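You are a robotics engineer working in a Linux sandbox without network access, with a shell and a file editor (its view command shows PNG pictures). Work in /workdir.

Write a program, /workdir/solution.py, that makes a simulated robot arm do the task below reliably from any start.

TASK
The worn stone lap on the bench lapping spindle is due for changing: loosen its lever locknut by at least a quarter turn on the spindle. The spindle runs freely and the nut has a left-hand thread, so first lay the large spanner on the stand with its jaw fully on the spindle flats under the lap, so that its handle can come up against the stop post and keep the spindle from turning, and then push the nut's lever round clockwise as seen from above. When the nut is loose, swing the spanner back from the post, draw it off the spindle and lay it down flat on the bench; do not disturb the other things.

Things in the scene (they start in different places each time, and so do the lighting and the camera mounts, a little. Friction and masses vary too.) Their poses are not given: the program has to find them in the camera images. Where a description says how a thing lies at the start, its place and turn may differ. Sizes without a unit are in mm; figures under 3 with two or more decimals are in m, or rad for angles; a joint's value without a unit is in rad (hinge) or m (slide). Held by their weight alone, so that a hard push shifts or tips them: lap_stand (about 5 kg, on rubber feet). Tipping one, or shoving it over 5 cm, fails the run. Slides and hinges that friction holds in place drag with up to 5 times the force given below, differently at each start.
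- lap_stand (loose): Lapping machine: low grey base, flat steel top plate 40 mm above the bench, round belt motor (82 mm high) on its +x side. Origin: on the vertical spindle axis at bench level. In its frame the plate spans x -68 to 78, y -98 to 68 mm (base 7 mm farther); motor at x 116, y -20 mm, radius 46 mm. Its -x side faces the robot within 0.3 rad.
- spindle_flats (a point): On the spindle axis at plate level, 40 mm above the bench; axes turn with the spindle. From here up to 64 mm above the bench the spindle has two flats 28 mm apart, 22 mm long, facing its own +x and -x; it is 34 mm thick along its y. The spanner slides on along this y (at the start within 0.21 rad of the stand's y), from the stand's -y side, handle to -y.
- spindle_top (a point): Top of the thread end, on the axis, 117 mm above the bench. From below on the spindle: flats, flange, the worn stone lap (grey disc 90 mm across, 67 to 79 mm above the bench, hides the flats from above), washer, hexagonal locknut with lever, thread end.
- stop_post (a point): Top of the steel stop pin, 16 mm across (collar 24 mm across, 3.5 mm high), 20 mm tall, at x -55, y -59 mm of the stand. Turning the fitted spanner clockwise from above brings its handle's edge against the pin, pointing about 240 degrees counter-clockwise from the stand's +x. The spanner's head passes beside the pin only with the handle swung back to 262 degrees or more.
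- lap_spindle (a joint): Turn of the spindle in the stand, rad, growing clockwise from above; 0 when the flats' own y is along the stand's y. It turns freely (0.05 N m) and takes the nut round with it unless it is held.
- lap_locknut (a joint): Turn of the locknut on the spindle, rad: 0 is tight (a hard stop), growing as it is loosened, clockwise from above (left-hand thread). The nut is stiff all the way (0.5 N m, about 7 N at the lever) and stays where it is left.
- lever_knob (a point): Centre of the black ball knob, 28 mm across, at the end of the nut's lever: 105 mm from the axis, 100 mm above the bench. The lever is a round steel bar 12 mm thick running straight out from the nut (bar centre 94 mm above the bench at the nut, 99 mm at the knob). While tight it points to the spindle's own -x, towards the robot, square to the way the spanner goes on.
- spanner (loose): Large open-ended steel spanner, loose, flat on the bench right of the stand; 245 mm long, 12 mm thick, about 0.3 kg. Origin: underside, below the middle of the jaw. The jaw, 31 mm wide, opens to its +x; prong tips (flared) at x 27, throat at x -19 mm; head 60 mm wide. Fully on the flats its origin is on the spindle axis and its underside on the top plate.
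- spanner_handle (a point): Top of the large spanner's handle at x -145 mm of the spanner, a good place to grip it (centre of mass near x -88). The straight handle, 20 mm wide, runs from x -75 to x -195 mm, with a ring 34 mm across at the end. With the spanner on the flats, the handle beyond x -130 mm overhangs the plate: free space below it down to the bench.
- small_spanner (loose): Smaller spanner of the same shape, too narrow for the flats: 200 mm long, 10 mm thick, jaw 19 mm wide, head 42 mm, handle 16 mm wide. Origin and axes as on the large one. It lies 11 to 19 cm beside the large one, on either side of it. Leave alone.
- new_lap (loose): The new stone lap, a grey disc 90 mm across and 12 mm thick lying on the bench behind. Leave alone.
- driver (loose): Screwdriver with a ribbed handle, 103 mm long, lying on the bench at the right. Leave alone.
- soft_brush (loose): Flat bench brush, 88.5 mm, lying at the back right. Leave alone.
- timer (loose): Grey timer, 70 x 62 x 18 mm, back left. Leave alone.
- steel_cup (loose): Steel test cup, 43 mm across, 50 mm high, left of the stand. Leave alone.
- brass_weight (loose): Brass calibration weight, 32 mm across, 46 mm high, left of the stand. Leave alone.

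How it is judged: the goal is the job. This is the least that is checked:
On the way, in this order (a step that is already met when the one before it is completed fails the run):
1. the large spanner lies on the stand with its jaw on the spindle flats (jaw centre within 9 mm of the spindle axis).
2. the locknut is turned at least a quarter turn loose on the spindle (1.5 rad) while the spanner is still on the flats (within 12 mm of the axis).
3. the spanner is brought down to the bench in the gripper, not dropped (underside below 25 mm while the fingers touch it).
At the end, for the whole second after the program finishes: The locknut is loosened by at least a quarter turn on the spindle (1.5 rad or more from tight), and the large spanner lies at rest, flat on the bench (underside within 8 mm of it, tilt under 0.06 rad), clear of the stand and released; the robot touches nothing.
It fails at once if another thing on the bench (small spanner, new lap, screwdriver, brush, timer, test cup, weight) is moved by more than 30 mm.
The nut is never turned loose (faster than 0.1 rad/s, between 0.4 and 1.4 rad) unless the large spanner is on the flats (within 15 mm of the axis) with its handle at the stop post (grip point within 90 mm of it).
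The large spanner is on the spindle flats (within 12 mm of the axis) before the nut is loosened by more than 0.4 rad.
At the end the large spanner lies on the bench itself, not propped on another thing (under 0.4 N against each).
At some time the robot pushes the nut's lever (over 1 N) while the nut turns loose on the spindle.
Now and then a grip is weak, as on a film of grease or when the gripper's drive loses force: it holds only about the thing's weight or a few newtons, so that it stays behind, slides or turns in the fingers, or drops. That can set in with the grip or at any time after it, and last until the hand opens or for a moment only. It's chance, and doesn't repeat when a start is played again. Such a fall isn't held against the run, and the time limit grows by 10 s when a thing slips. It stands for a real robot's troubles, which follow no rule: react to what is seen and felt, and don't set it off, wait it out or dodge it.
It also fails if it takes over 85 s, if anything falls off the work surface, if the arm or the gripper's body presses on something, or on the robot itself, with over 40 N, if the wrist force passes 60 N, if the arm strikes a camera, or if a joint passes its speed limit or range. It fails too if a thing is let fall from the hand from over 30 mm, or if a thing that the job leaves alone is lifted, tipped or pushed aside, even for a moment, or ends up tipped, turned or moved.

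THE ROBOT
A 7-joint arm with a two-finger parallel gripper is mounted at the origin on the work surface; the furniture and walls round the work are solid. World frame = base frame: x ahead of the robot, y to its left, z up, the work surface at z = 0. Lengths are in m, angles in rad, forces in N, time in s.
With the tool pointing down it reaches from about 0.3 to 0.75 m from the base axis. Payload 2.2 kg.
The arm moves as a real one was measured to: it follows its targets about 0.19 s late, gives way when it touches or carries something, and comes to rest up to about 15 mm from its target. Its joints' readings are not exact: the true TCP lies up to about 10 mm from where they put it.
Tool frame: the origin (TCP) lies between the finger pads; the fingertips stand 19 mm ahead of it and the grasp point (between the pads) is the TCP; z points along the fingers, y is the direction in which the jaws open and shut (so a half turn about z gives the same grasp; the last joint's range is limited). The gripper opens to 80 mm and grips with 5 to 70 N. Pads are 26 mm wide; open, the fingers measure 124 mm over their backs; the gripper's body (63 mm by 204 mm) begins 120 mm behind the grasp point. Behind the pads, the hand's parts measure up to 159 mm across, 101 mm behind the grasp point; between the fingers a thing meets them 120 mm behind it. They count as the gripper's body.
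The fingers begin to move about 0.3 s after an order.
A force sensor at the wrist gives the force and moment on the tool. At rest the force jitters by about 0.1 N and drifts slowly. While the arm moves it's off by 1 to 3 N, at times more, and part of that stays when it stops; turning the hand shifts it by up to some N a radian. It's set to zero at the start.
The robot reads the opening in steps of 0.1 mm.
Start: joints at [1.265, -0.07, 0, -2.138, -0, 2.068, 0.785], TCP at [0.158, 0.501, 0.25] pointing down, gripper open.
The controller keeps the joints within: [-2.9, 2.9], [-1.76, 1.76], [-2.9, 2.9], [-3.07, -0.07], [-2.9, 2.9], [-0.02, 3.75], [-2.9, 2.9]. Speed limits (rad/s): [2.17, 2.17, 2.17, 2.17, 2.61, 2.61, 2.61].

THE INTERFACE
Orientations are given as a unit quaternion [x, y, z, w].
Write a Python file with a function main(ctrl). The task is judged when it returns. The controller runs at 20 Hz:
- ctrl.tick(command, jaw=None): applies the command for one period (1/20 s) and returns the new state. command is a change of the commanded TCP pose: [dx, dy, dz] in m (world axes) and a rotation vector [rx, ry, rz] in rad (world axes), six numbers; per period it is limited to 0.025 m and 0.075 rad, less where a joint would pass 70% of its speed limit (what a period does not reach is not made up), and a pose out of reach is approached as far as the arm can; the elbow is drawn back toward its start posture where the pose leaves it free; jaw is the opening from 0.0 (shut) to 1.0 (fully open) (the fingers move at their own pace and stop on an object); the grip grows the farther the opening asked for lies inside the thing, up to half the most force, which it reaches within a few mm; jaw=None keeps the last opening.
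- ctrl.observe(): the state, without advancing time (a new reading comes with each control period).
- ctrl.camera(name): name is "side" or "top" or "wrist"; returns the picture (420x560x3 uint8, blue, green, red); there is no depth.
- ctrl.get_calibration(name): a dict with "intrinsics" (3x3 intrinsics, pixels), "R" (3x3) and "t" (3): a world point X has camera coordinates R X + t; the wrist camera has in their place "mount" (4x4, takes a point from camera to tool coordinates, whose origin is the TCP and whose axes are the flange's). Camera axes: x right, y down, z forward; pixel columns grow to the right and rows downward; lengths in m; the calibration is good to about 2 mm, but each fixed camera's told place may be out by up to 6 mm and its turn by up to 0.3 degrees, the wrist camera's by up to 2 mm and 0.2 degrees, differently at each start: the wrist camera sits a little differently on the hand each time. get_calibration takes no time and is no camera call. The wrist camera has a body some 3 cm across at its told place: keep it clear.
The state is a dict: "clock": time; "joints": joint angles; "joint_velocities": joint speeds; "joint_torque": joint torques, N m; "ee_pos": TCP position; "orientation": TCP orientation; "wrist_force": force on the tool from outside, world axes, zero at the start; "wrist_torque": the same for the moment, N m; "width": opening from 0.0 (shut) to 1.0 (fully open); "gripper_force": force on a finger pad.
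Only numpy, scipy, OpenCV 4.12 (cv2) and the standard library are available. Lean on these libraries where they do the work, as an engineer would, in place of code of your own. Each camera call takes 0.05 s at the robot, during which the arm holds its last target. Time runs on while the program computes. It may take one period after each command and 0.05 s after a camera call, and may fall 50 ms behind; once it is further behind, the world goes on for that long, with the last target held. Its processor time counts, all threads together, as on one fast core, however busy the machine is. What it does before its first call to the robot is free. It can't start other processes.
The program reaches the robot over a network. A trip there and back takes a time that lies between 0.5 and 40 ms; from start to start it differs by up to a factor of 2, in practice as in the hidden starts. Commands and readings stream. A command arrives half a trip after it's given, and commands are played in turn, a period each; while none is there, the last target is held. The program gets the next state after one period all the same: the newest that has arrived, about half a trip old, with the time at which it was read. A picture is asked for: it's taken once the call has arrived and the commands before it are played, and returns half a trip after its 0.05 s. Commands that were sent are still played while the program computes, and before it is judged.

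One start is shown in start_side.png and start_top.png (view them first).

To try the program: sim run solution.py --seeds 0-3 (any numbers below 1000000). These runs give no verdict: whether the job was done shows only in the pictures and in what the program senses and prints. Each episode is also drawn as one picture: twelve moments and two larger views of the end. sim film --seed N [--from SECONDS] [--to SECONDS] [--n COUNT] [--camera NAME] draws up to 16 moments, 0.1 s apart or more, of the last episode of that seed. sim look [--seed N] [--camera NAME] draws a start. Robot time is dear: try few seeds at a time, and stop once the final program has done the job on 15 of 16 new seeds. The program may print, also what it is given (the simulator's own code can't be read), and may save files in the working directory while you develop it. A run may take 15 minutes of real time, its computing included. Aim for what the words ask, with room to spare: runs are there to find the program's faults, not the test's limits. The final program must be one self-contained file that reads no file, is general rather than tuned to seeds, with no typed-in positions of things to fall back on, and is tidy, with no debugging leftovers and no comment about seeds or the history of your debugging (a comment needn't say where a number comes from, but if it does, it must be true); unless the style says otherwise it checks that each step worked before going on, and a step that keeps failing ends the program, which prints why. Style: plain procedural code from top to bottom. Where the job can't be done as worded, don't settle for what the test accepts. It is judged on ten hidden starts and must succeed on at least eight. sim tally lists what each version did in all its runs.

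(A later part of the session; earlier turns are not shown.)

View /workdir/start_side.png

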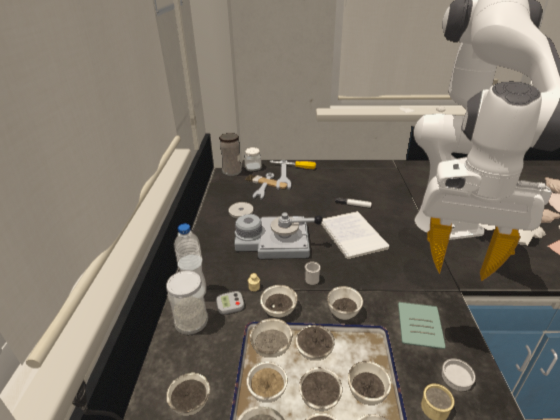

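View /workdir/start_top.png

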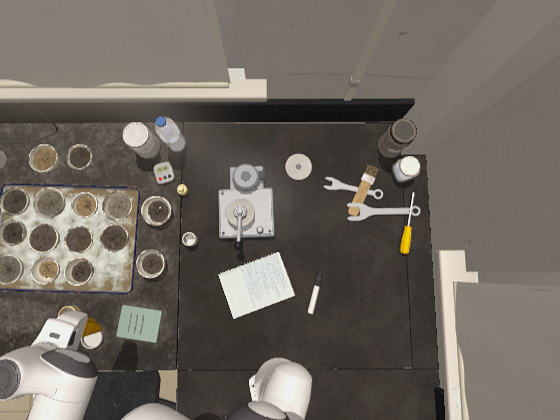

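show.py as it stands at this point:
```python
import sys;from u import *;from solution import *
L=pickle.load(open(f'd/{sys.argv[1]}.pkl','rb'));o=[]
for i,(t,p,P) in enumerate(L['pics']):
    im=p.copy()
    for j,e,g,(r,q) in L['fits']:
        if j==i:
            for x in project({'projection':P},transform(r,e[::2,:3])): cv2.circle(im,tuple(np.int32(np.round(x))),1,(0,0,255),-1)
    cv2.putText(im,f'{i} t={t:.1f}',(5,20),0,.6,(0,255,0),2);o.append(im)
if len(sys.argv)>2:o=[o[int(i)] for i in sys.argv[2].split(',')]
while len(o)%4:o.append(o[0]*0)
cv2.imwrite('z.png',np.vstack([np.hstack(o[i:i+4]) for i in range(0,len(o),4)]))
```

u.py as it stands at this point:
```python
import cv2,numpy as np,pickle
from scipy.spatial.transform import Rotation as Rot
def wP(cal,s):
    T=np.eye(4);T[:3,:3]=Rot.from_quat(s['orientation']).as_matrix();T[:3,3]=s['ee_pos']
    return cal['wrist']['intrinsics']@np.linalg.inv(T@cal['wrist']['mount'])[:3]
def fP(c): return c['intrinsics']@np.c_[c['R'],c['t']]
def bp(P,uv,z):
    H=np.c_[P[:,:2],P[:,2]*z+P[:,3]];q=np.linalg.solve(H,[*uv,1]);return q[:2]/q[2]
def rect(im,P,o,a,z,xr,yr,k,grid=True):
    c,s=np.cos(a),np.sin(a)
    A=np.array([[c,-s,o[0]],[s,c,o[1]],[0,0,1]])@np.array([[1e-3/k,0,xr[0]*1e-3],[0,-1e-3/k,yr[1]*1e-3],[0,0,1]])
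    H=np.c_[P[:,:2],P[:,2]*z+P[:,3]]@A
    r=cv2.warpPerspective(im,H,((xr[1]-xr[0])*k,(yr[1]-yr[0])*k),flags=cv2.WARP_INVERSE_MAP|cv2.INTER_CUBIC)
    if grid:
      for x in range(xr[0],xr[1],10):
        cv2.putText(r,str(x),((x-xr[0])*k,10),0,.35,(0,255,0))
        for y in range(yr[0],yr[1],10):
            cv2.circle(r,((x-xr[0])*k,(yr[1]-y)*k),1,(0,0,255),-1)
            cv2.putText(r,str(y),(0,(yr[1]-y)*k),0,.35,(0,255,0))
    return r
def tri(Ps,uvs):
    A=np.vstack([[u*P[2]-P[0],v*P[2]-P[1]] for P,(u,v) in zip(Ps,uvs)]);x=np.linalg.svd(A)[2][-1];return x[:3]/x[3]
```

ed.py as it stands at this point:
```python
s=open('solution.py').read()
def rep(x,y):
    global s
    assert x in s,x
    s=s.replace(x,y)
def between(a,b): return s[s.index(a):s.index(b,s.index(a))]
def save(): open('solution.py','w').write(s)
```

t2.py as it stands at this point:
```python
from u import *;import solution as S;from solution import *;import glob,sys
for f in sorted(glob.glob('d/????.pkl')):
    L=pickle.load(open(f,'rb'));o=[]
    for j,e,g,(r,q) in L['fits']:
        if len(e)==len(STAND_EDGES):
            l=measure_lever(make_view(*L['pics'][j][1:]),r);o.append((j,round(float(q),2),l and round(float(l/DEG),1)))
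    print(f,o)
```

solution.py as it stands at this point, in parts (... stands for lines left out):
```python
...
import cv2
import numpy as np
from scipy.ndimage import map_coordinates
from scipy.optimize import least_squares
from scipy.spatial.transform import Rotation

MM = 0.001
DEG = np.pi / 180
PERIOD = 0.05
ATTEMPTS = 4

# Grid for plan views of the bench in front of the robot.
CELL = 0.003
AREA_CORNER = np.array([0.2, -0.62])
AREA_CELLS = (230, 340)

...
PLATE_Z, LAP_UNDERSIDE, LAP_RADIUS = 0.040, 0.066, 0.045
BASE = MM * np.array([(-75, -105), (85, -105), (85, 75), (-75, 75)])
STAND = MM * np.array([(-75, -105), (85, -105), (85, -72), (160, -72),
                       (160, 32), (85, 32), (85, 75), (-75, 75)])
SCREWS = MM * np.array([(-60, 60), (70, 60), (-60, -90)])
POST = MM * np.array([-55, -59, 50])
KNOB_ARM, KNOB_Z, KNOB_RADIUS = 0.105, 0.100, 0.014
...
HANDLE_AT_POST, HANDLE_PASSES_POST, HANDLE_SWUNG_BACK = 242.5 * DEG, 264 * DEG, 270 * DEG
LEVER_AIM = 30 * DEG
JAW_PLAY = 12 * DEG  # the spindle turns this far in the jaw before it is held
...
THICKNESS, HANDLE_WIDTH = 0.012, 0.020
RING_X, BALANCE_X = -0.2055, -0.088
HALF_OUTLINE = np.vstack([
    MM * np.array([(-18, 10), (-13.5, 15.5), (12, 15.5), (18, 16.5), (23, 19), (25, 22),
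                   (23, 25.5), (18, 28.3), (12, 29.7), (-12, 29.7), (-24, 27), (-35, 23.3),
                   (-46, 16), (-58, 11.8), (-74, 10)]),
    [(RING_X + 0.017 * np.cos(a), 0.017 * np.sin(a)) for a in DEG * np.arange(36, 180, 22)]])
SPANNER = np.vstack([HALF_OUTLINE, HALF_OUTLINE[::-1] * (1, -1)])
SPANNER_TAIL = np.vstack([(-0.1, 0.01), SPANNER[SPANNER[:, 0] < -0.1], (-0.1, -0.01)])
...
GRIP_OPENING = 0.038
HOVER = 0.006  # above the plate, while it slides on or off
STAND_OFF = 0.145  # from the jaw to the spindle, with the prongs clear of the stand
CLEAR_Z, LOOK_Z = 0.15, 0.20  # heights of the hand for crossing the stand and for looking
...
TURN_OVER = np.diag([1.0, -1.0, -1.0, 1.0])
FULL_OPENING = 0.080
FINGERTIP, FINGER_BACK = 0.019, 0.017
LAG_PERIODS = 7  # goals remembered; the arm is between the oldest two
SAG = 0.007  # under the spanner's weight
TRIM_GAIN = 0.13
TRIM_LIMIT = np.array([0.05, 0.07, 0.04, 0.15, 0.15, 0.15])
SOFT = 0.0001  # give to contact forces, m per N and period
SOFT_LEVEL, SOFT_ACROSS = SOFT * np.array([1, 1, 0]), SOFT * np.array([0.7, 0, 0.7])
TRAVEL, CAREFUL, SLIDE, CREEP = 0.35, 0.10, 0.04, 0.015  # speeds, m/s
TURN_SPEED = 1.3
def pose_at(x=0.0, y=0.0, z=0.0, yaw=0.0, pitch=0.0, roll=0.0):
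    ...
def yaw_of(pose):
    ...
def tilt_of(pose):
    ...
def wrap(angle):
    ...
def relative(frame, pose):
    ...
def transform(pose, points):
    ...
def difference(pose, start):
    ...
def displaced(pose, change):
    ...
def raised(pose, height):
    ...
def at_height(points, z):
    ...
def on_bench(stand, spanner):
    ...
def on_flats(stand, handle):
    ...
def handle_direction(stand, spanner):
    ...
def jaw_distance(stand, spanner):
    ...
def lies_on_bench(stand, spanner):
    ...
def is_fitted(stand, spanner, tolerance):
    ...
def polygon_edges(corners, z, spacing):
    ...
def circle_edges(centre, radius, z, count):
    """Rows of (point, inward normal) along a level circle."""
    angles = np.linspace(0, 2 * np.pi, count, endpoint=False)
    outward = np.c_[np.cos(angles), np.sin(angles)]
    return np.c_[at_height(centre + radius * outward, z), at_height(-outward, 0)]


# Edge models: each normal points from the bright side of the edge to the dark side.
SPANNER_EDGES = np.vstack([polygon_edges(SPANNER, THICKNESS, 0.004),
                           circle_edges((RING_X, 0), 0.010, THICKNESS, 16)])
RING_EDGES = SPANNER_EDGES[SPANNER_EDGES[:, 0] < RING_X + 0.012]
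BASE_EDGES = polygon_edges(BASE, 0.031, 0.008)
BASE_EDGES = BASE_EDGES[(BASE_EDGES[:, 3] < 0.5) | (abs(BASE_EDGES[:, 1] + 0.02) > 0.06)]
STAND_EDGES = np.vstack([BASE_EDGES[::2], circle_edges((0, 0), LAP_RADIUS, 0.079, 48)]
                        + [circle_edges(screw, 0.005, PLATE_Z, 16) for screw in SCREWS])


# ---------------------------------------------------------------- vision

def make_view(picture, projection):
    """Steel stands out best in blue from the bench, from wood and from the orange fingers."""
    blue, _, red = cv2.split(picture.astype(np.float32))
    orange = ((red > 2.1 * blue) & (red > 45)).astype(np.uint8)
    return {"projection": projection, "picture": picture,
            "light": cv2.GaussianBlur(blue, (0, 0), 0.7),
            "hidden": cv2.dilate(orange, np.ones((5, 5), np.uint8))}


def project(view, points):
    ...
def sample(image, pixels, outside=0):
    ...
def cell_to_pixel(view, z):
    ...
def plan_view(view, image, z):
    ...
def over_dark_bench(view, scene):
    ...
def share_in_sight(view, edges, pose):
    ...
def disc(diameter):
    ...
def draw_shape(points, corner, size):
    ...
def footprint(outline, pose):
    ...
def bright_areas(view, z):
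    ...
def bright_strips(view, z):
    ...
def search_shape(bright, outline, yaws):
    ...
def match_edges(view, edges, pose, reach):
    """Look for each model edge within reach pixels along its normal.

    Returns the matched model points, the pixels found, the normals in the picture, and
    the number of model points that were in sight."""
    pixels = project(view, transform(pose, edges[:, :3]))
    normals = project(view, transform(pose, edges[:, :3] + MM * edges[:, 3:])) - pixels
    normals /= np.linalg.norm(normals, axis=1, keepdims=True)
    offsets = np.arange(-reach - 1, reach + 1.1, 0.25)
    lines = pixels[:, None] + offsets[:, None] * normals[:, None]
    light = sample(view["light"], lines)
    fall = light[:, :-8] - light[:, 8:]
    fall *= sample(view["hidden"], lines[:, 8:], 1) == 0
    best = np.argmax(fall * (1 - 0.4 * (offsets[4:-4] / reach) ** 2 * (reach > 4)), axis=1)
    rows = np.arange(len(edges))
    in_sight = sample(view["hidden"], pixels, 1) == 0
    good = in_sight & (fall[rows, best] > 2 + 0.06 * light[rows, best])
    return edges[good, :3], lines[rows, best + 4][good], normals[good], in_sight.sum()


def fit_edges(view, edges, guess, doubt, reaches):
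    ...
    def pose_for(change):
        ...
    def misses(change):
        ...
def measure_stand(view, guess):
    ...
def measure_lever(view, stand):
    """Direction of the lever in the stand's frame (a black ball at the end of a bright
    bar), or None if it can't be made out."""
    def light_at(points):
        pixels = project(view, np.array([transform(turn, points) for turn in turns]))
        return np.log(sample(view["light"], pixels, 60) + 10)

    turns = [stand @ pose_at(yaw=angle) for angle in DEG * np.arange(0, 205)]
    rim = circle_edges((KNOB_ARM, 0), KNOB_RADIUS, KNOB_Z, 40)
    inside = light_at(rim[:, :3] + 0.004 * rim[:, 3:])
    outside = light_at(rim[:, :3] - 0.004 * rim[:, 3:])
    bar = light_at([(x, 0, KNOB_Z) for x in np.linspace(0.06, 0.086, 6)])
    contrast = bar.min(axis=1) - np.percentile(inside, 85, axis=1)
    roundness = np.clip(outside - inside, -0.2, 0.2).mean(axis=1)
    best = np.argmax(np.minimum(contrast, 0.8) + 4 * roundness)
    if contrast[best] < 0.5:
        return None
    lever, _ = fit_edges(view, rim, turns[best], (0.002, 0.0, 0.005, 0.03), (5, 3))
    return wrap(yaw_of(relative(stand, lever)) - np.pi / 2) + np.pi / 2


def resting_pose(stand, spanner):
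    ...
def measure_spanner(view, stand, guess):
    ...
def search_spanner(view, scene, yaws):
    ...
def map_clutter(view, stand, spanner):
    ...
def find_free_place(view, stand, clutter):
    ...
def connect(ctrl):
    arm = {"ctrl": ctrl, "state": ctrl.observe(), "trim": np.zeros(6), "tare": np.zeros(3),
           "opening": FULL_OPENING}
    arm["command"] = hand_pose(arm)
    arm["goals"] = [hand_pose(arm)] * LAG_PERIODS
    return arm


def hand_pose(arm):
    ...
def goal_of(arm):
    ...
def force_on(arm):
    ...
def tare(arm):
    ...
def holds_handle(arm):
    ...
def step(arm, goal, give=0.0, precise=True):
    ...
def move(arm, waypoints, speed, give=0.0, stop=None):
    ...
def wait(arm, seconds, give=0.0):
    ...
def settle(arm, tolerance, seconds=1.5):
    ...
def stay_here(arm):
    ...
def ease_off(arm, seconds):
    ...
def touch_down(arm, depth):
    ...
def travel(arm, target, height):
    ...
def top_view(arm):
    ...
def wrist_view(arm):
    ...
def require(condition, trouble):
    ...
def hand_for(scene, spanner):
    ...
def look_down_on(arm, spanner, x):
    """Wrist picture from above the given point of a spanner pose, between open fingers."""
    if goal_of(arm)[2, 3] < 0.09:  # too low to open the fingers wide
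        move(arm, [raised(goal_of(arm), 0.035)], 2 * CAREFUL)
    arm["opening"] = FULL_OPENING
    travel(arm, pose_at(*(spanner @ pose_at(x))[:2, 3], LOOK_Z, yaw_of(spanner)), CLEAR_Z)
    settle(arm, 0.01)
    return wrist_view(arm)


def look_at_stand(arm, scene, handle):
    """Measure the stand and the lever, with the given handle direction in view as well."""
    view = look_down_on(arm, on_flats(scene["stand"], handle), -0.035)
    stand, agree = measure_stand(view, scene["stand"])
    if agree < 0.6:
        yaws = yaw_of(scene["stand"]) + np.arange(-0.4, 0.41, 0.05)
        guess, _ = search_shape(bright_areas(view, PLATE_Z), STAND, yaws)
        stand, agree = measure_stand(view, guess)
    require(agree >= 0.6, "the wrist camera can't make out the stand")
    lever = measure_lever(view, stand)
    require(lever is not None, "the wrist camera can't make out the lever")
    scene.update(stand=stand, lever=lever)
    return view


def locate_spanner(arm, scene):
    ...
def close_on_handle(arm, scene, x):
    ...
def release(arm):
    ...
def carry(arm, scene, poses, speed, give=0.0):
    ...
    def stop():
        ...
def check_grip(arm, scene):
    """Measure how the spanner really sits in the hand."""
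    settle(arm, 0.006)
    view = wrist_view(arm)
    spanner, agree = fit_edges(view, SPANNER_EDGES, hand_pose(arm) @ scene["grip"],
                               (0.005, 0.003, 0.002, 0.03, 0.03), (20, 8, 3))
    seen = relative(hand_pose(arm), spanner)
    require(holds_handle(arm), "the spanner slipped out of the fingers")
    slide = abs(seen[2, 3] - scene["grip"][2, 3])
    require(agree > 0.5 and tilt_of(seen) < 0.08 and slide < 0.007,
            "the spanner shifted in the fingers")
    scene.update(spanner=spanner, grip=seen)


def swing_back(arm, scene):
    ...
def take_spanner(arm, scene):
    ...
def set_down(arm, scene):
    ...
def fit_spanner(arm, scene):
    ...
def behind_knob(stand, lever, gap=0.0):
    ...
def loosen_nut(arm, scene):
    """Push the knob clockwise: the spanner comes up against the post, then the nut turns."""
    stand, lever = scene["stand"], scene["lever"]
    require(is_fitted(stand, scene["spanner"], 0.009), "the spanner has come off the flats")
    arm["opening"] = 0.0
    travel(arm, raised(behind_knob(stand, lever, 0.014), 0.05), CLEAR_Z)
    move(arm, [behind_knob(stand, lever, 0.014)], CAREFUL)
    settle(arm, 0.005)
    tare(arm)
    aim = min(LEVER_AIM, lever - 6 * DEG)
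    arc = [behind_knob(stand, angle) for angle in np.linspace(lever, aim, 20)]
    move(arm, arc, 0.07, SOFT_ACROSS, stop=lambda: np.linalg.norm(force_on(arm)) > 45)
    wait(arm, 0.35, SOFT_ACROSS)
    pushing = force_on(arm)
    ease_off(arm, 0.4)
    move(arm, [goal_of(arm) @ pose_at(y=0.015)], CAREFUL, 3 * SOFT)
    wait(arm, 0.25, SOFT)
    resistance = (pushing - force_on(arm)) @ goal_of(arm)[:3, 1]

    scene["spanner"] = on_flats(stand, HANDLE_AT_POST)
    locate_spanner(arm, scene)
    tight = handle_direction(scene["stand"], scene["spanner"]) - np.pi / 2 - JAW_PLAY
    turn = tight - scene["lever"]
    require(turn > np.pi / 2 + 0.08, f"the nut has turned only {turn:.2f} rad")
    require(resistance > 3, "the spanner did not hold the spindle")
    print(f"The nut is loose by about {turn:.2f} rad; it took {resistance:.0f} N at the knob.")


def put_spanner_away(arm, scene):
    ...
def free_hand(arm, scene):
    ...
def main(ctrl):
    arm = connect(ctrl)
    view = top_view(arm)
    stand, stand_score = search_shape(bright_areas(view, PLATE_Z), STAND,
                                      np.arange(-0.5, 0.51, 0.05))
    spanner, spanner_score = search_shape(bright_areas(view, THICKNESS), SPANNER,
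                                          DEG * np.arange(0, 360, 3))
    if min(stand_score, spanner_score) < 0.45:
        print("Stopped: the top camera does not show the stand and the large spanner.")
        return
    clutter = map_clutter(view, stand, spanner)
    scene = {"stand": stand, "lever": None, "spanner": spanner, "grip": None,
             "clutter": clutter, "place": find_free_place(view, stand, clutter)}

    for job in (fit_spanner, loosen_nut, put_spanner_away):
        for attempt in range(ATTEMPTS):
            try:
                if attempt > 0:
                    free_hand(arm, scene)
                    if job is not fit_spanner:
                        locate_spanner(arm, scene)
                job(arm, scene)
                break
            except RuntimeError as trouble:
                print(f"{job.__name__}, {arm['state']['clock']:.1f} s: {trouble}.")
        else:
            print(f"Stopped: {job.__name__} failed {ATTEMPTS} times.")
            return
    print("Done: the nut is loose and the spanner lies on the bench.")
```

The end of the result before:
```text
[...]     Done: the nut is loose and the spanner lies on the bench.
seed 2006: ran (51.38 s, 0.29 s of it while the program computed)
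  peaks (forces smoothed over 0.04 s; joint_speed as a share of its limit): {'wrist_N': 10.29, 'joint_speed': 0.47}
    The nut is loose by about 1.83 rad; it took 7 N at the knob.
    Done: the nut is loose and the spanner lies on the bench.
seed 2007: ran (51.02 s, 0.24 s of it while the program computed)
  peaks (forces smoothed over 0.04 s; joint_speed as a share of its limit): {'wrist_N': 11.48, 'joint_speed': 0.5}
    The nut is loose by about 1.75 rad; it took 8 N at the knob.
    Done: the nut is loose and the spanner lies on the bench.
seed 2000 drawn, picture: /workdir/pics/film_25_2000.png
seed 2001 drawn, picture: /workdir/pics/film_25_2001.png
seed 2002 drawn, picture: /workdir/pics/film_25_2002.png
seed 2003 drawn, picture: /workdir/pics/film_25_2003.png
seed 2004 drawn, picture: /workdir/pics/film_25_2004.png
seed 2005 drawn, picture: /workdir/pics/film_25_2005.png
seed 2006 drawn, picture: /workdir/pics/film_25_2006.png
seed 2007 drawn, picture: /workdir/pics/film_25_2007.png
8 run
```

```bash
cd /workdir; (sed 's/^ATTEMPTS = 4/ATTEMPTS = 1/' solution.py; cat devtail.py) > dev.py; sim run dev.py --seeds 2000 | tee o.txt; n=$(awk '/ log /{print $2}' o.txt); python3 show.py $n 1; cp z.png za.png; python3 - <<E
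from u import *;from solution import *
o=[cv2.imread('za.png')[:,:560]]
for n in ('a604','b70d','1cc7'):
    L=pickle.load(open(f'd/{n}.pkl','rb'));j,e,g,(r,q)=[f for f in L['fits'] if len(f[1])==40][-1];im=L['pics'][j][1].copy()
    st=[f for f in L['fits'] if len(f[1])==len(STAND_EDGES)][-1][3][0]
    for x in project({'projection':L['pics'][j][2]},transform(r,e[::2,:3])): cv2.circle(im,tuple(np.int32(np.round(x))),1,(0,0,255),-1)
    o.append(im)
    print(n,[(round(s['clock'],1),round(float(np.arctan2(*(relative(st,h)@pose_at(y=-.031))[1::-1,3])/DEG),1)) for s,g,h,tr,ta in L['log'] if s['width']<.05 and .09<h[2,3]<.115][-42::3])
cv2.imwrite('z.png',cv2.resize(np.vstack([np.hstack(o[:2]),np.hstack(o[2:])]),None,fx=1.5,fy=1.5))
E
```

View /workdir/z.png

```text
seed 2000: ran (4.38 s, 0.11 s of it while the program computed)
  peaks (forces smoothed over 0.04 s; joint_speed as a share of its limit): {'wrist_N': 1.5, 'joint_speed': 0.36}
  printed:
    log c553
    fit_spanner, 3.1 s: the wrist camera can't make out the lever.
    Stopped: fit_spanner failed 1 times.
seed 2000 drawn, picture: /workdir/pics/film_26_2000.png
1 run
a604 [(43.5, 38.7), (43.6, 34.3), (43.8, 31.1), (43.9, 29.5), (44.1, 29.2), (44.2, 29.4), (44.4, 29.7), (44.5, 30.1), (44.7, 30.7), (44.8, 31.3), (45.0, 32.3), (45.1, 34.0), (45.3, 34.9), (60.6, -82.1)]
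b70d [(28.9, 46.3), (29.0, 41.9), (29.2, 37.6), (29.3, 33.4), (29.5, 30.5), (29.6, 29.2), (29.8, 29.4), (29.9, 30.2), (30.1, 30.9), (30.2, 32.0), (30.4, 35.2), (30.5, 37.5), (30.7, 38.2), (30.8, 38.1)]
1cc7 [(28.5, 49.9), (28.6, 44.6), (28.8, 39.6), (28.9, 35.0), (29.1, 31.7), (29.2, 30.7), (29.4, 30.9), (29.6, 31.1), (29.7, 31.2), (29.9, 31.8), (30.0, 33.2), (30.1, 34.6), (30.3, 35.7), (30.4, 36.3)]
```

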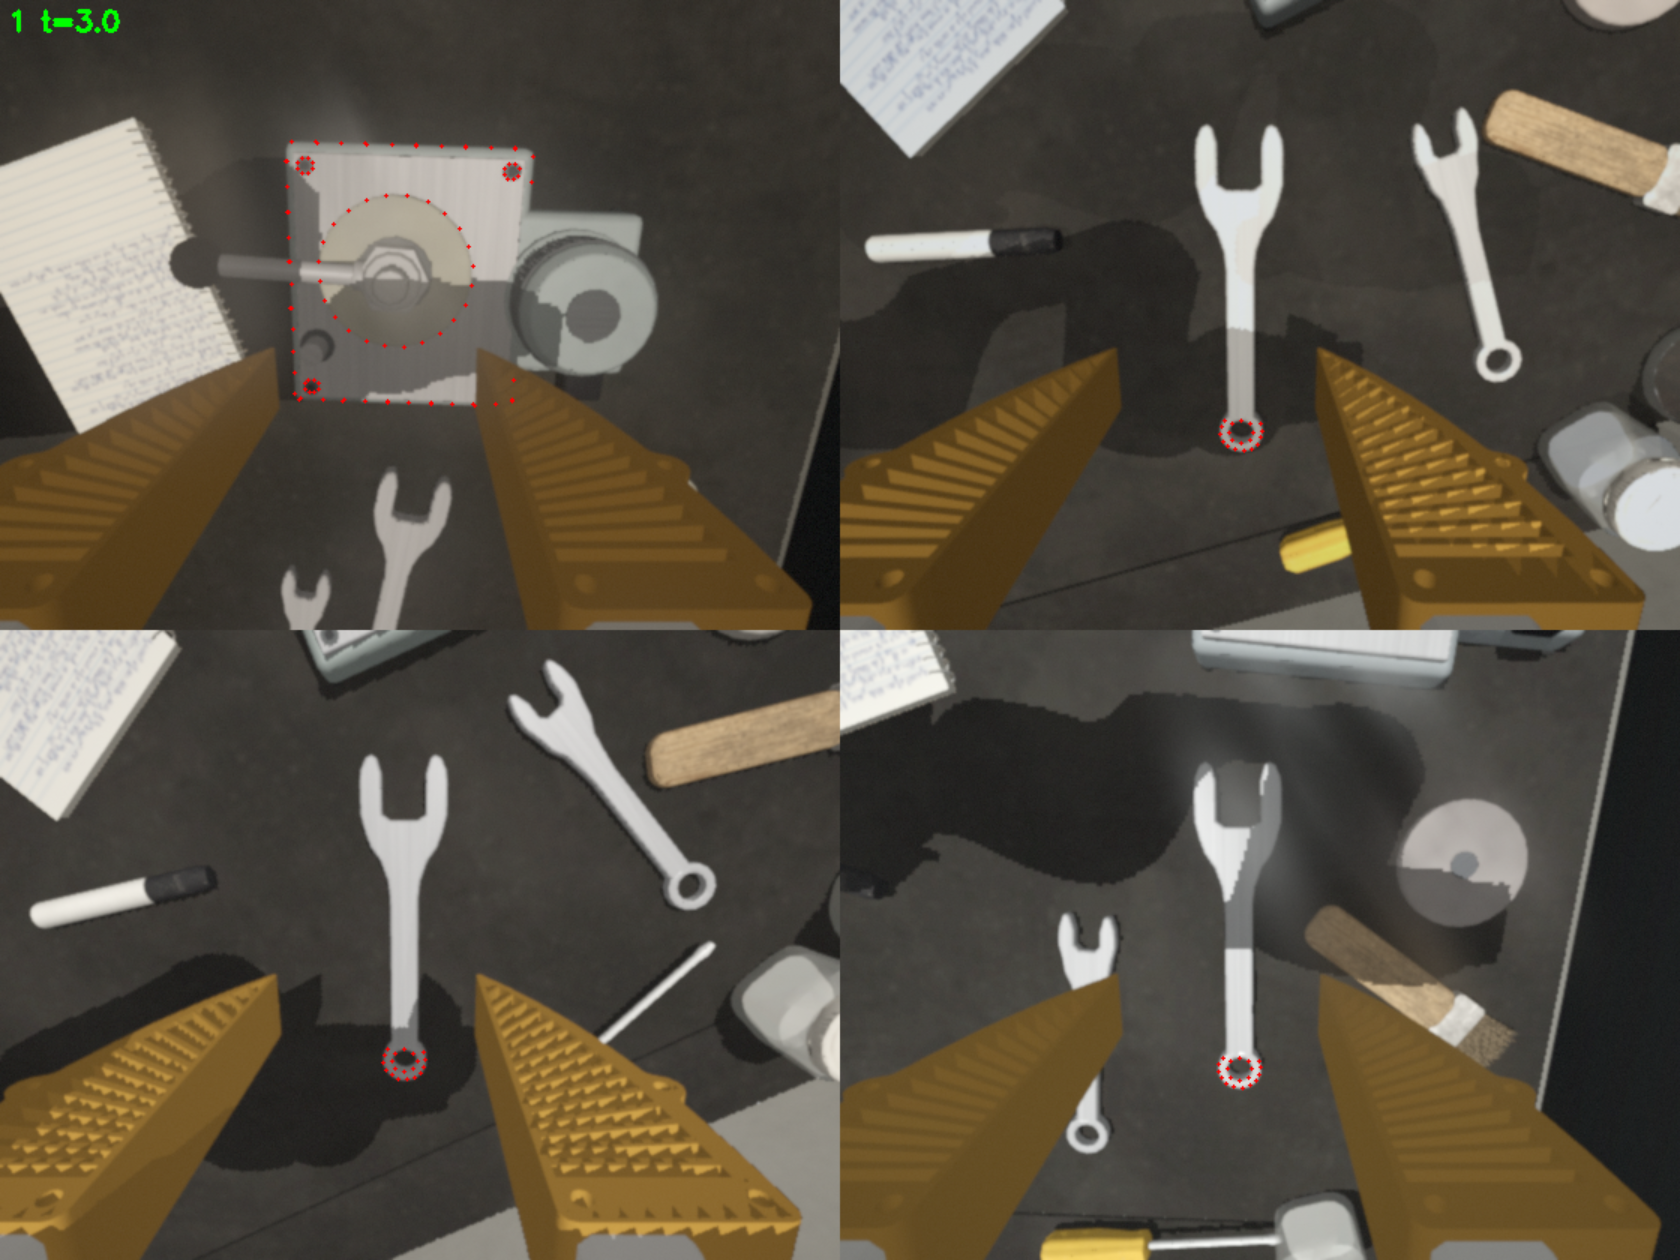

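```bash
cd /workdir; cat > t8.py <<'E'
from u import *;from solution import *;import glob,sys
o=[];rng=np.random.default_rng(0)
for f in sorted(glob.glob('d/????.pkl')):
    L=pickle.load(open(f,'rb'));F=[x for x in L['fits'] if len(x[1])==len(STAND_EDGES)];out=[]
    for k,(j,e,g,(r,q)) in enumerate(F):
        im,P=L['pics'][j][1:];v=make_view(im,P);l=measure_lever(v,r)
        hz=np.uint8(np.clip(cv2.GaussianBlur(im,(0,0),1)*.55+45+rng.normal(0,1.5,im.shape),0,255));vh=make_view(hz,P);rh,qh=measure_stand(vh,g@pose_at(.008,.008));l2=measure_lever(vh,rh)
        out.append((l and round(float(l/DEG),1),l2 and round(float(l2/DEG),1),round(float(qh),2)))
        if k in (0,len(F)-1):
            im=im.copy()
            if l:
              for x in project(v,transform(r@pose_at(yaw=l),circle_edges((.105,0),.014,.1,14)[:,:3])): cv2.circle(im,tuple(np.int32(np.round(x))),1,(0,0,255),-1)
            im=im[:280,90:410].copy();cv2.putText(im,f[2:6],(5,20),0,.6,(0,255,0));o.append(im)
    print(f,out)
while len(o)%6:o.append(o[0]*0)
cv2.imwrite('z.png',np.vstack([np.hstack(o[i:i+6]) for i in range(0,len(o),6)]))
E
python3 t8.py
```

View /workdir/z.png

```text
d/055d.pkl [(177.6, 176.9, 0.61), (177.7, 177.1, 0.61), (29.2, 29.6, 0.6)]
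d/1cc7.pkl [(189.6, 189.0, 0.76), (189.3, 189.2, 0.78), (30.0, 27.2, 0.74)]
d/30eb.pkl [(189.1, None, 0.65), (189.1, None, 0.6), (29.4, 27.3, 0.57)]
d/3bfc.pkl [(184.0, None, 0.6), (183.8, 181.8, 0.57), (31.3, 31.3, 0.6)]
d/a604.pkl [(177.5, 177.0, 0.82), (176.9, 175.0, 0.82), (37.2, 37.4, 0.82)]
d/b4d2.pkl [(172.7, 172.3, 0.61), (179.7, 178.0, 0.6), (179.5, 179.7, 0.6), (179.4, 178.5, 0.63), (179.4, 179.2, 0.61)]
d/b70d.pkl [(175.7, 175.4, 0.6), (175.4, 175.7, 0.59), (34.4, 34.5, 0.53)]
d/baab.pkl [(184.0, None, 0.6), (184.0, None, 0.61), (29.7, 27.3, 0.63)]
d/c553.pkl [(None, None, 0.63)]
d/c990.pkl [(190.0, None, 0.89), (189.9, None, 0.85), (189.8, None, 0.88), (29.9, 29.6, 0.78)]
d/cda9.pkl [(168.1, 167.8, 0.71), (168.2, 166.9, 0.67), (168.2, 168.4, 0.67), (168.3, 169.4, 0.71), (30.4, 30.3, 0.69)]
d/f266.pkl [(177.5, 177.0, 0.81), (177.2, 177.5, 0.81), (29.6, 27.3, 0.73)]
```

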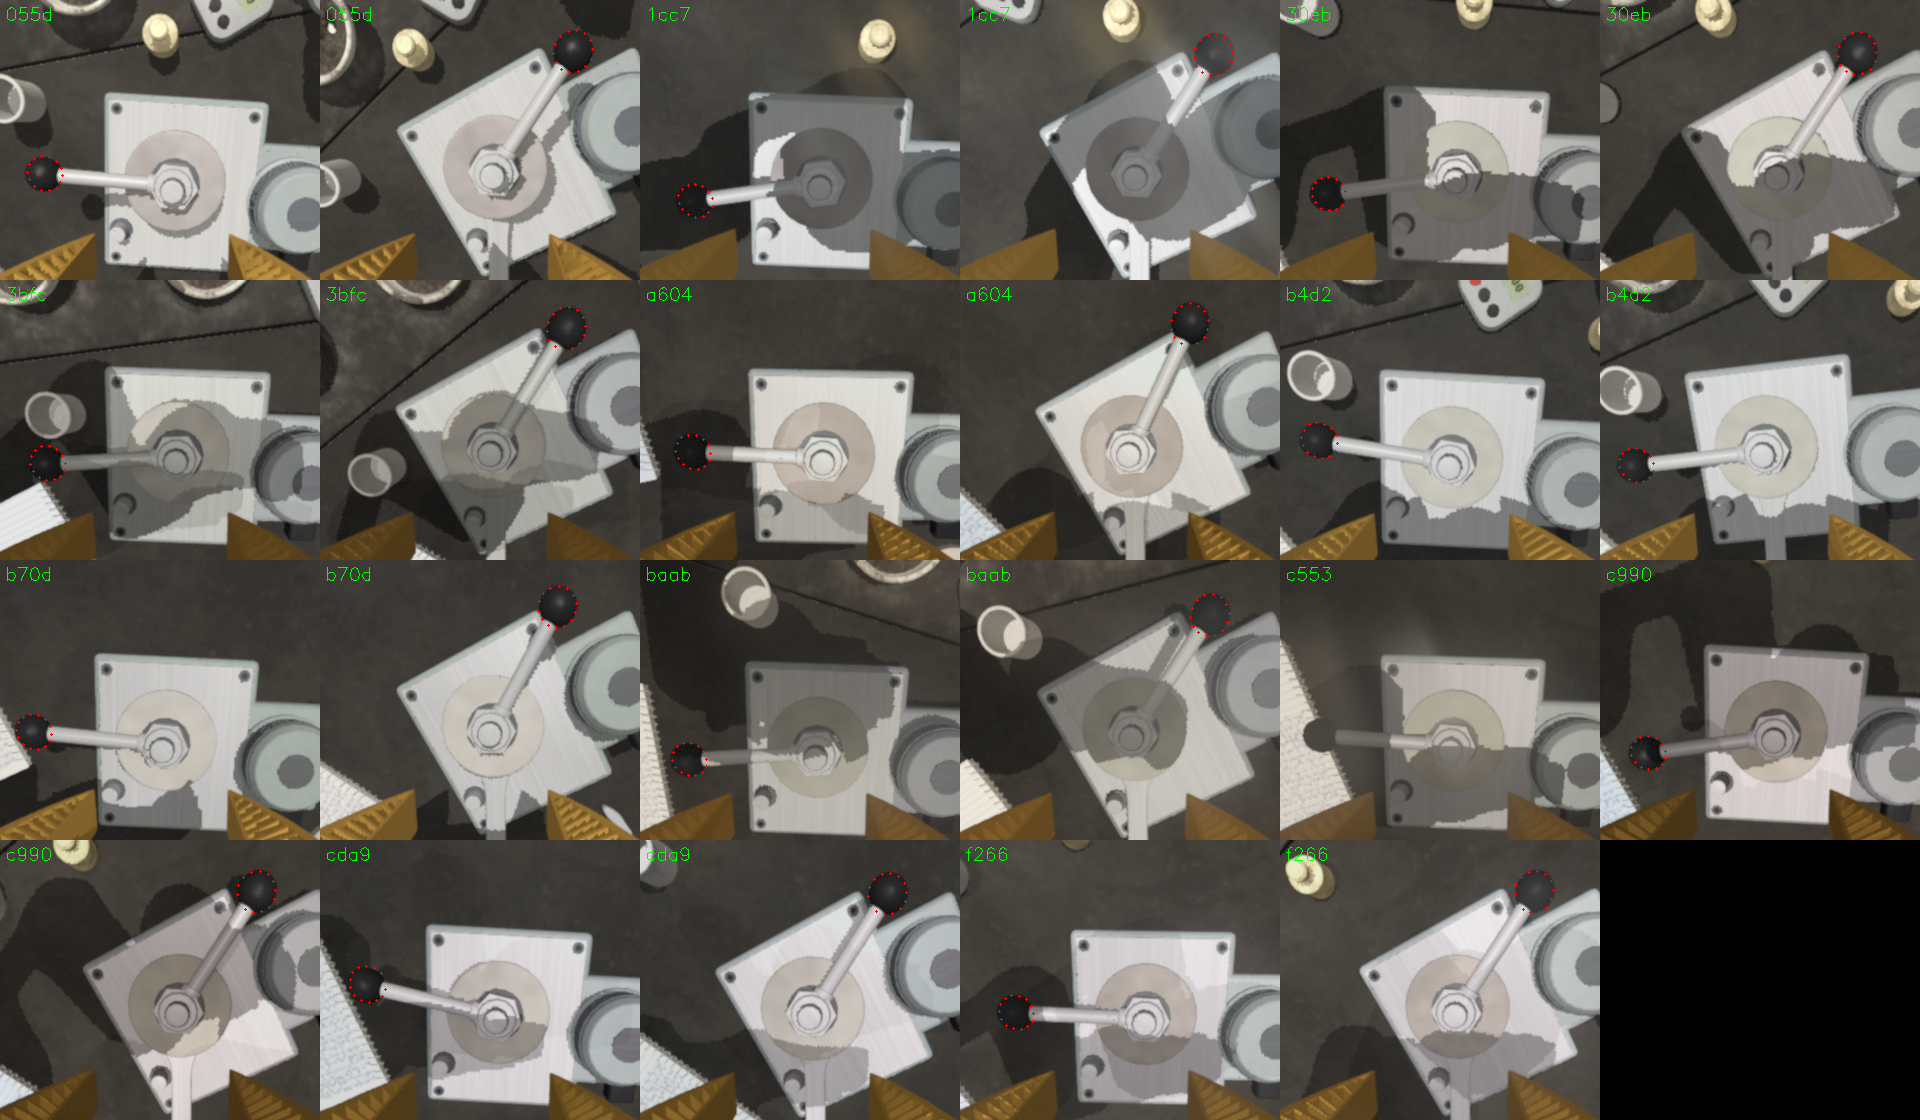

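```bash
cd /workdir; f=$(sim film --seed 114 --from 43.6 --to 46.6 --n 16 --camera wrist | grep -o '/workdir.*png'); cp $f z.png; python3 -c "
from u import *;from solution import *
np.set_printoptions(precision=1,suppress=True)
L=pickle.load(open('d/a604.pkl','rb'));st=[f for f in L['fits'] if len(f[1])==len(STAND_EDGES)][-1][3][0];k=st@pose_at(yaw=29.2*DEG)@pose_at(.105,0,.1)
for s,g,h,tr,ta in L['log']:
  if 43.8<s['clock']<46: print(round(s['clock'],2),round(s['width']*80),round(s['gripper_force'],1),relative(h,k)[:3,3]*1e3,h[:3,:3].T@s['wrist_force'])
"
```

View /workdir/z.png

```text
43.82 0 5.6 [ -0.4 -33.2   0.1] [1.1 9.3 5.3]
43.87 0 5.6 [ -0.4 -32.3   0. ] [0.4 9.4 5. ]
43.92 0 5.6 [ -0.4 -31.5   0.1] [0.3 9.1 5.5]
43.97 0 5.3 [ -0.4 -31.   -0.1] [1.  9.  4.2]
44.02 0 4.5 [ -0.3 -30.9  -0.2] [1.3 8.4 2.5]
44.07 0 4.2 [ -0.2 -31.   -0.2] [1.6 7.7 2.1]
44.12 0 3.8 [ -0.2 -31.1  -0.2] [1.4 6.9 2.1]
44.17 0 3.7 [ -0.2 -31.2  -0.2] [1.  6.5 2.1]
44.22 0 3.5 [ -0.2 -31.4  -0.2] [0.4 6.1 2.2]
44.27 0 3.4 [ -0.3 -31.6  -0.2] [0.1 5.5 2.3]
44.32 0 3.4 [ -0.3 -31.7  -0.2] [-0.1  5.4  2.8]
44.37 0 3.4 [ -0.3 -31.9  -0.1] [-0.5  5.   3.1]
44.42 0 3.3 [ -0.4 -32.1  -0. ] [-0.8  4.6  3.6]
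44.47 0 3.2 [ -0.4 -32.4   0. ] [-1.3  3.9  4.1]
44.52 0 2.8 [ -0.4 -32.7   0. ] [-1.5  3.3  3.3]
44.57 0 2.2 [ -0.4 -33.   -0.1] [-1.8  2.5  2.9]
44.62 0 1.8 [ -0.5 -33.4  -0.1] [-2.   1.9  2.5]
44.67 0 1.4 [ -0.5 -33.8  -0.1] [-2.2  1.3  1.8]
44.72 0 1.0 [ -0.6 -34.2  -0.1] [-1.8  1.   1.3]
44.77 0 0.7 [ -0.6 -34.5  -0. ] [-1.4  0.4  0.8]
44.82 0 0.5 [ -0.7 -34.9   0.1] [-1.2  0.   0.5]
44.87 0 0.5 [ -0.6 -35.3   0.3] [-1.2 -0.2  0.6]
44.92 0 0.6 [ -0.5 -35.8   0.6] [-1.3  0.   0.8]
44.97 0 0.5 [ -0.4 -36.6   1. ] [-1.1 -0.3  0.7]
45.02 0 0.5 [ -0.4 -37.7   1.1] [-1.2 -0.3  0.6]
45.07 0 0.3 [ -0.5 -38.9   1. ] [-1.4 -0.1 -0.3]
45.12 0 0.4 [ -1.1 -40.    0.2] [-1.6  0.  -0.5]
45.17 0 0.3 [ -2.2 -40.9  -1.5] [-1.3  0.  -1.2]
45.22 1 0.4 [ -3.2 -41.5  -4.4] [-0.9  0.2 -1.2]
45.27 4 0.3 [ -3.7 -41.7  -8.5] [-0.9  0.2 -0.6]
45.32 8 0.4 [ -3.6 -41.4 -13.8] [-0.5  0.7 -0.5]
45.37 13 0.4 [ -2.9 -40.4 -20.2] [-0.3 -0.2 -0.7]
45.42 18 0.7 [ -1.1 -38.6 -27.4] [ 0.   1.5 -0.7]
45.47 23 0.0 [  1.9 -36.  -35.2] [ 0.   0.3 -0.6]
45.52 28 0.0 [  6.4 -32.  -43.4] [ 0.9 -0.1  0.5]
45.57 33 0.0 [ 12.8 -27.3 -51.3] [-0.2 -0.2  0.7]
45.62 38 0.0 [ 21.1 -22.7 -58.6] [-0.2  0.1  0.7]
45.67 43 0.0 [ 31.  -18.7 -65.2] [ 0.3 -1.1  0.9]
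45.72 47 0.0 [ 42.2 -15.8 -71. ] [-0.8 -1.  -0.1]
45.77 52 0.0 [ 54.2 -14.4 -76. ] [-1.2 -0.8 -0.1]
45.82 57 0.0 [ 66.3 -14.5 -80.4] [-0.8 -1.3 -0. ]
45.87 62 0.0 [ 77.9 -16.  -84.3] [-2.  -1.4 -0.2]
45.92 67 0.0 [ 88.3 -18.9 -87.7] [-1.6 -1.2  0. ]
45.97 72 0.0 [ 97.1 -22.5 -90.7] [-1.1 -0.7 -0.6]
```

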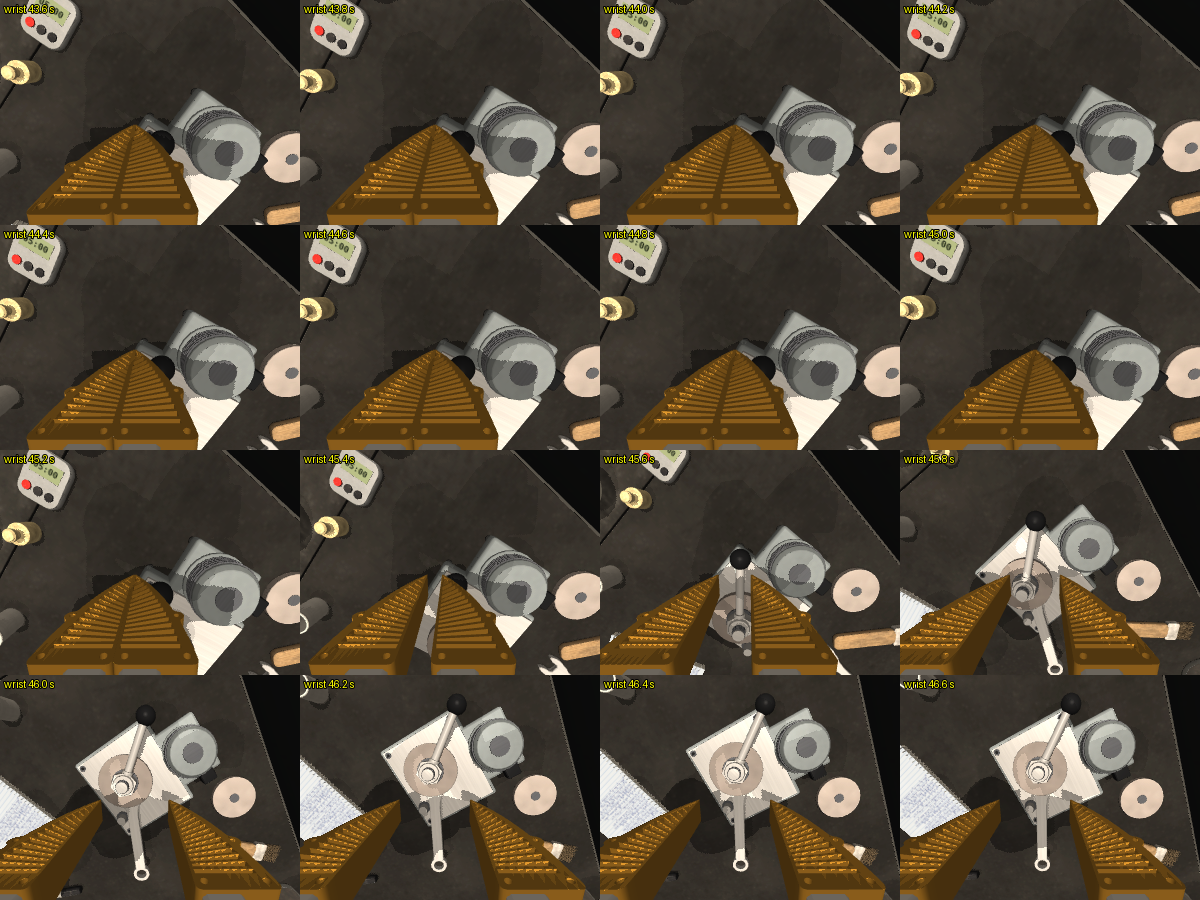

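```bash
cd /workdir; python3 - <<'E'
from ed import *
rep("> 2 + 0.06 * light[rows, best]","> 2 + 0.03 * light[rows, best]")
rep("red > 2.1 * blue","red > 1.9 * blue")
rep(between("    contrast = bar.min","    return wrap(yaw_of(relative(stand, lever))"),'''    contrast = bar.min(axis=1) - np.percentile(inside, 85, axis=1)
    roundness = np.clip(outside - inside, -0.1, 0.1).mean(axis=1)
    best = np.argmax(np.minimum(contrast, 0.6) + 5 * roundness)
    if contrast[best] < 0.1:
        return None
    sides = [(x, 0.006 * side, KNOB_Z, 0, side, 0)
             for x in np.linspace(0.066, 0.088, 8) for side in (-1, 1)]
    lever, _ = fit_edges(view, np.vstack([rim, sides]), turns[best],
                         (0.002, 0.0, 0.003, 0.03), (7, 3))
''')
rep("if agree < 0.6:","if agree < 0.55:");rep("require(agree >= 0.6,","require(agree >= 0.45,")
rep("RING_EDGES = ","# In the hand, the wrist camera sees the head and the handle's +y edge.\nHELD_EDGES = SPANNER_EDGES[(SPANNER_EDGES[:, 0] > -0.07) | (SPANNER_EDGES[:, 4] > 0.999)]\nRING_EDGES = ")
rep('fit_edges(view, SPANNER_EDGES, hand_pose(arm) @ scene["grip"]','fit_edges(view, HELD_EDGES, hand_pose(arm) @ scene["grip"]')
rep('''"opening": FULL_OPENING}''','''"opening": FULL_OPENING, "look_aside": 0.0}''')
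rep('''    travel(arm, pose_at(*(spanner @ pose_at(x))[:2, 3], LOOK_Z, yaw_of(spanner)), CLEAR_Z)
''','''    below = spanner @ pose_at(x, arm["look_aside"])
    travel(arm, pose_at(*below[:2, 3], LOOK_Z, yaw_of(spanner)), CLEAR_Z)
''')
rep('''            try:
                if attempt > 0:''','''            arm["look_aside"] = LOOK_ASIDE[attempt]
            try:
                if attempt > 0:''')
rep("ATTEMPTS = 4\n","ATTEMPTS = 4\nLOOK_ASIDE = (0.0, 0.02, -0.02, 0.03)  # each attempt gets a different viewpoint and shadow\n")
rep('''pose_at(y=0.015)], CAREFUL, 3 * SOFT)''','''pose_at(y=0.02, z=0.035)], CAREFUL, 3 * SOFT)''')
rep("loose by about {turn","loose by at least {turn")
save()
E
python3 t8.py; cat > t9.py <<'E'
from u import *;from solution import *;import glob,sys
np.set_printoptions(precision=1,suppress=True,linewidth=200);rng=np.random.default_rng(0)
def pv(p,a): return None if p is None else np.r_[relative(a,p)[:3,3]*1e3,Rotation.from_matrix(relative(a,p)[:3,:3]).as_euler('ZYX',degrees=True)[:2]].round(1)
H=lambda im:np.uint8(np.clip(cv2.GaussianBlur(im,(0,0),.7)*.6+35+rng.normal(0,1.5,im.shape),0,255))
for f in sorted(glob.glob('d/????.pkl')):
    L=pickle.load(open(f,'rb'));v=make_view(*L['pics'][0][1:])
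    st,_=search_shape(bright_areas(v,.04),STAND,np.arange(-.5,.5,.05));sp,_=search_shape(bright_areas(v,.012),SPANNER,DEG*np.arange(0,180,3));cl=map_clutter(v,st,sp)
    vh=make_view(H(L['pics'][0][1]),L['pics'][0][2]);s2,a=search_shape(bright_areas(vh,.04),STAND,np.arange(-.5,.5,.05));p2,b=search_shape(bright_areas(vh,.012),SPANNER,DEG*np.arange(0,360,3))
    print(f,'top hazy',round(a,2),round(b,2),pv(s2,st)[:2],pv(p2,sp)[:2]);seen=set();A=[];B=[];first=True
    for j,e,g,(r,q) in L['fits']:
        im,P=L['pics'][j][1:]
        if len(e)==len(STAND_EDGES):
            st=r
            if first: first=False;print('  absent:',[measure_spanner(over_dark_bench(make_view(im,P),{'stand':st,'clutter':cl}),st,on_flats(st,a*DEG)) is not None for a in (242,264,280)])
        if len(e)>170 and q>.7 and j not in seen:
            seen.add(j)
            if 1e-4<tilt_of(r)<.06:
                for m in (im,H(im)):
                    p,a=fit_edges(make_view(m,P),HELD_EDGES,g,(0.005, 0.003, 0.002, 0.03, 0.03), (20, 8, 3));A.append([*abs(pv(p,r)),10-a*10])
            else:
                for m in (im,H(im)):
                    p=measure_spanner(over_dark_bench(make_view(m,P),{'stand':st,'clutter':cl}),st,g);B.append(None if p is None else round(float(np.linalg.norm(pv(p,r)[:2]))))
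    print('  held',np.max(A,0) if A else '', 'rest',B)
E
python3 t9.py
```

```text
d/055d.pkl [(178.3, 178.0, 0.75), (178.3, 178.4, 0.73), (28.2, 28.4, 0.78)]
d/1cc7.pkl [(189.7, 189.4, 0.89), (189.4, 189.2, 0.87), (29.5, 29.5, 0.89)]
d/30eb.pkl [(189.4, 189.4, 0.7), (189.0, 188.9, 0.67), (28.8, 28.5, 0.66)]
d/3bfc.pkl [(184.3, 183.9, 0.7), (183.8, 179.6, 0.69), (31.2, 31.1, 0.7)]
d/a604.pkl [(177.8, 177.4, 0.85), (177.0, 176.5, 0.87), (37.1, 37.0, 0.86)]
d/b4d2.pkl [(172.9, 172.7, 0.91), (179.9, 179.4, 0.92), (179.7, 179.2, 0.9), (179.4, 179.6, 0.92), (179.5, 179.4, 0.91)]
d/b70d.pkl [(175.9, 176.0, 0.68), (175.6, 175.9, 0.65), (34.3, 34.3, 0.63)]
d/baab.pkl [(185.4, 184.1, 0.8), (184.4, 184.1, 0.8), (29.6, 29.7, 0.77)]
d/c553.pkl [(178.4, 37.8, 0.74)]
d/c990.pkl [(190.3, 190.4, 0.94), (190.3, 189.9, 0.91), (190.4, 190.2, 0.92), (29.8, 29.7, 0.9)]
d/cda9.pkl [(168.6, 168.1, 0.87), (168.6, 168.4, 0.9), (168.5, 168.0, 0.92), (168.6, 168.4, 0.89), (30.1, 29.8, 0.86)]
d/f266.pkl [(177.8, 178.1, 0.92), (177.4, 177.4, 0.92), (29.0, 28.9, 0.9)]
d/055d.pkl top hazy 0.41 0.44 [-261.2 -178.8] [ 0. -0.]
  absent: [False, False, False]
  held [0.3 0.  0.2 0.6 4.1 0.8] rest [0, 0, 0, 0, 1, 1, 0, 0, 0, 0, 1, 1, 0, 0]
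d/1cc7.pkl top hazy 0.4 0.41 [0. 0.] [ 0. -0.]
  absent: [False, False, False]
  held [0.3 0.1 0.2 0.4 3.  1.7] rest [0, 0, 0, 0, 0, 0, 0, 0, 0, 0, 0, 1, 0, 0]
d/30eb.pkl top hazy 0.45 0.46 [0. 0.] [ 0. -0.]
  absent: [False, False, False]
  held [0.2 0.1 0.8 0.2 2.2 1.9] rest [0, 0, 0, 0, 0, 0, 0, 0, 0, 0, 1, 1, 0, 0]
d/3bfc.pkl top hazy 0.47 0.42 [0. 0.] [ 0. -0.]
  absent: [True, False, False]
  held [0.3 0.  0.3 0.3 2.1 1.7] rest [0, 0, 0, 0, 0, 0, 0, 0, 0, 0, 1, 1, 0, 1, 0, 0]
d/a604.pkl top hazy 0.55 0.57 [ 3.  -0.3] [0. 0.]
  absent: [False, False, False]
  held [0.4 0.1 0.3 0.5 3.9 0.9] rest [0, 0, 0, 0, 0, 0, 0, 0, 0, 0, 0, 0, 0, 0, 1, 0, 1, None, 0, 0, 0, 0]
d/b4d2.pkl top hazy 0.46 0.42 [0. 0.] [ 0.2 -3. ]
  absent: [False, False, False]
  held [0.4 0.1 1.7 0.8 4.6 1.1] rest [1, 1, 0, 0, 6, 6, 7, 7, 8, 7, 8, 7]
d/b70d.pkl top hazy 0.35 0.33 [3.  0.3] [ 0. -0.]
  absent: [False, False, False]
  held [0.3 0.1 0.8 0.3 2.5 1.6] rest [0, 0, 0, 0, 0, 0, 1, 1, 0, 0, 1, 1, 0, 0]
d/baab.pkl top hazy 0.37 0.41 [-0. -0.] [ 0. -0.]
  absent: [False, False, False]
  held [0.4 0.2 2.4 0.8 4.6 1.4] rest [1, 1, 0, 0, 4, 4, 1, 1, 0, 0, 1, 1, 1, 1]
d/c553.pkl top hazy 0.43 0.43 [0. 0.] [ 0. -0.]
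  absent: [False, False, False]
  held  rest []
d/c990.pkl top hazy 0.5 0.53 [0. 0.] [-3.  -0.5]
  absent: [False, False, False]
  held [0.4 0.1 0.3 0.4 3.3 0.7] rest [0, 0, 0, 0, 1, 1, 0, 0, 0, 0, 0, 0, 0, 0, 0, 0, 0, 0, 0, 0]
d/cda9.pkl top hazy 0.41 0.42 [ 0. -0.] [ 0. -0.]
  absent: [False, False, False]
  held [0.4 0.1 0.4 0.5 3.5 0.8] rest [0, 0, 0, 0, 1, 1, 6, 6, 0, 0, 0, 0, 0, 0, 0, 0, 0, 0, 0, 0]
d/f266.pkl top hazy 0.49 0.49 [-0.5 -3.2] [ 0. -0.]
  absent: [False, False, False]
  held [0.3 0.1 0.5 0.4 3.1 0.8] rest [0, 0, 0, 0, 0, 0, 0, 0, 0, 0, 1, 1, 0, 0]
```

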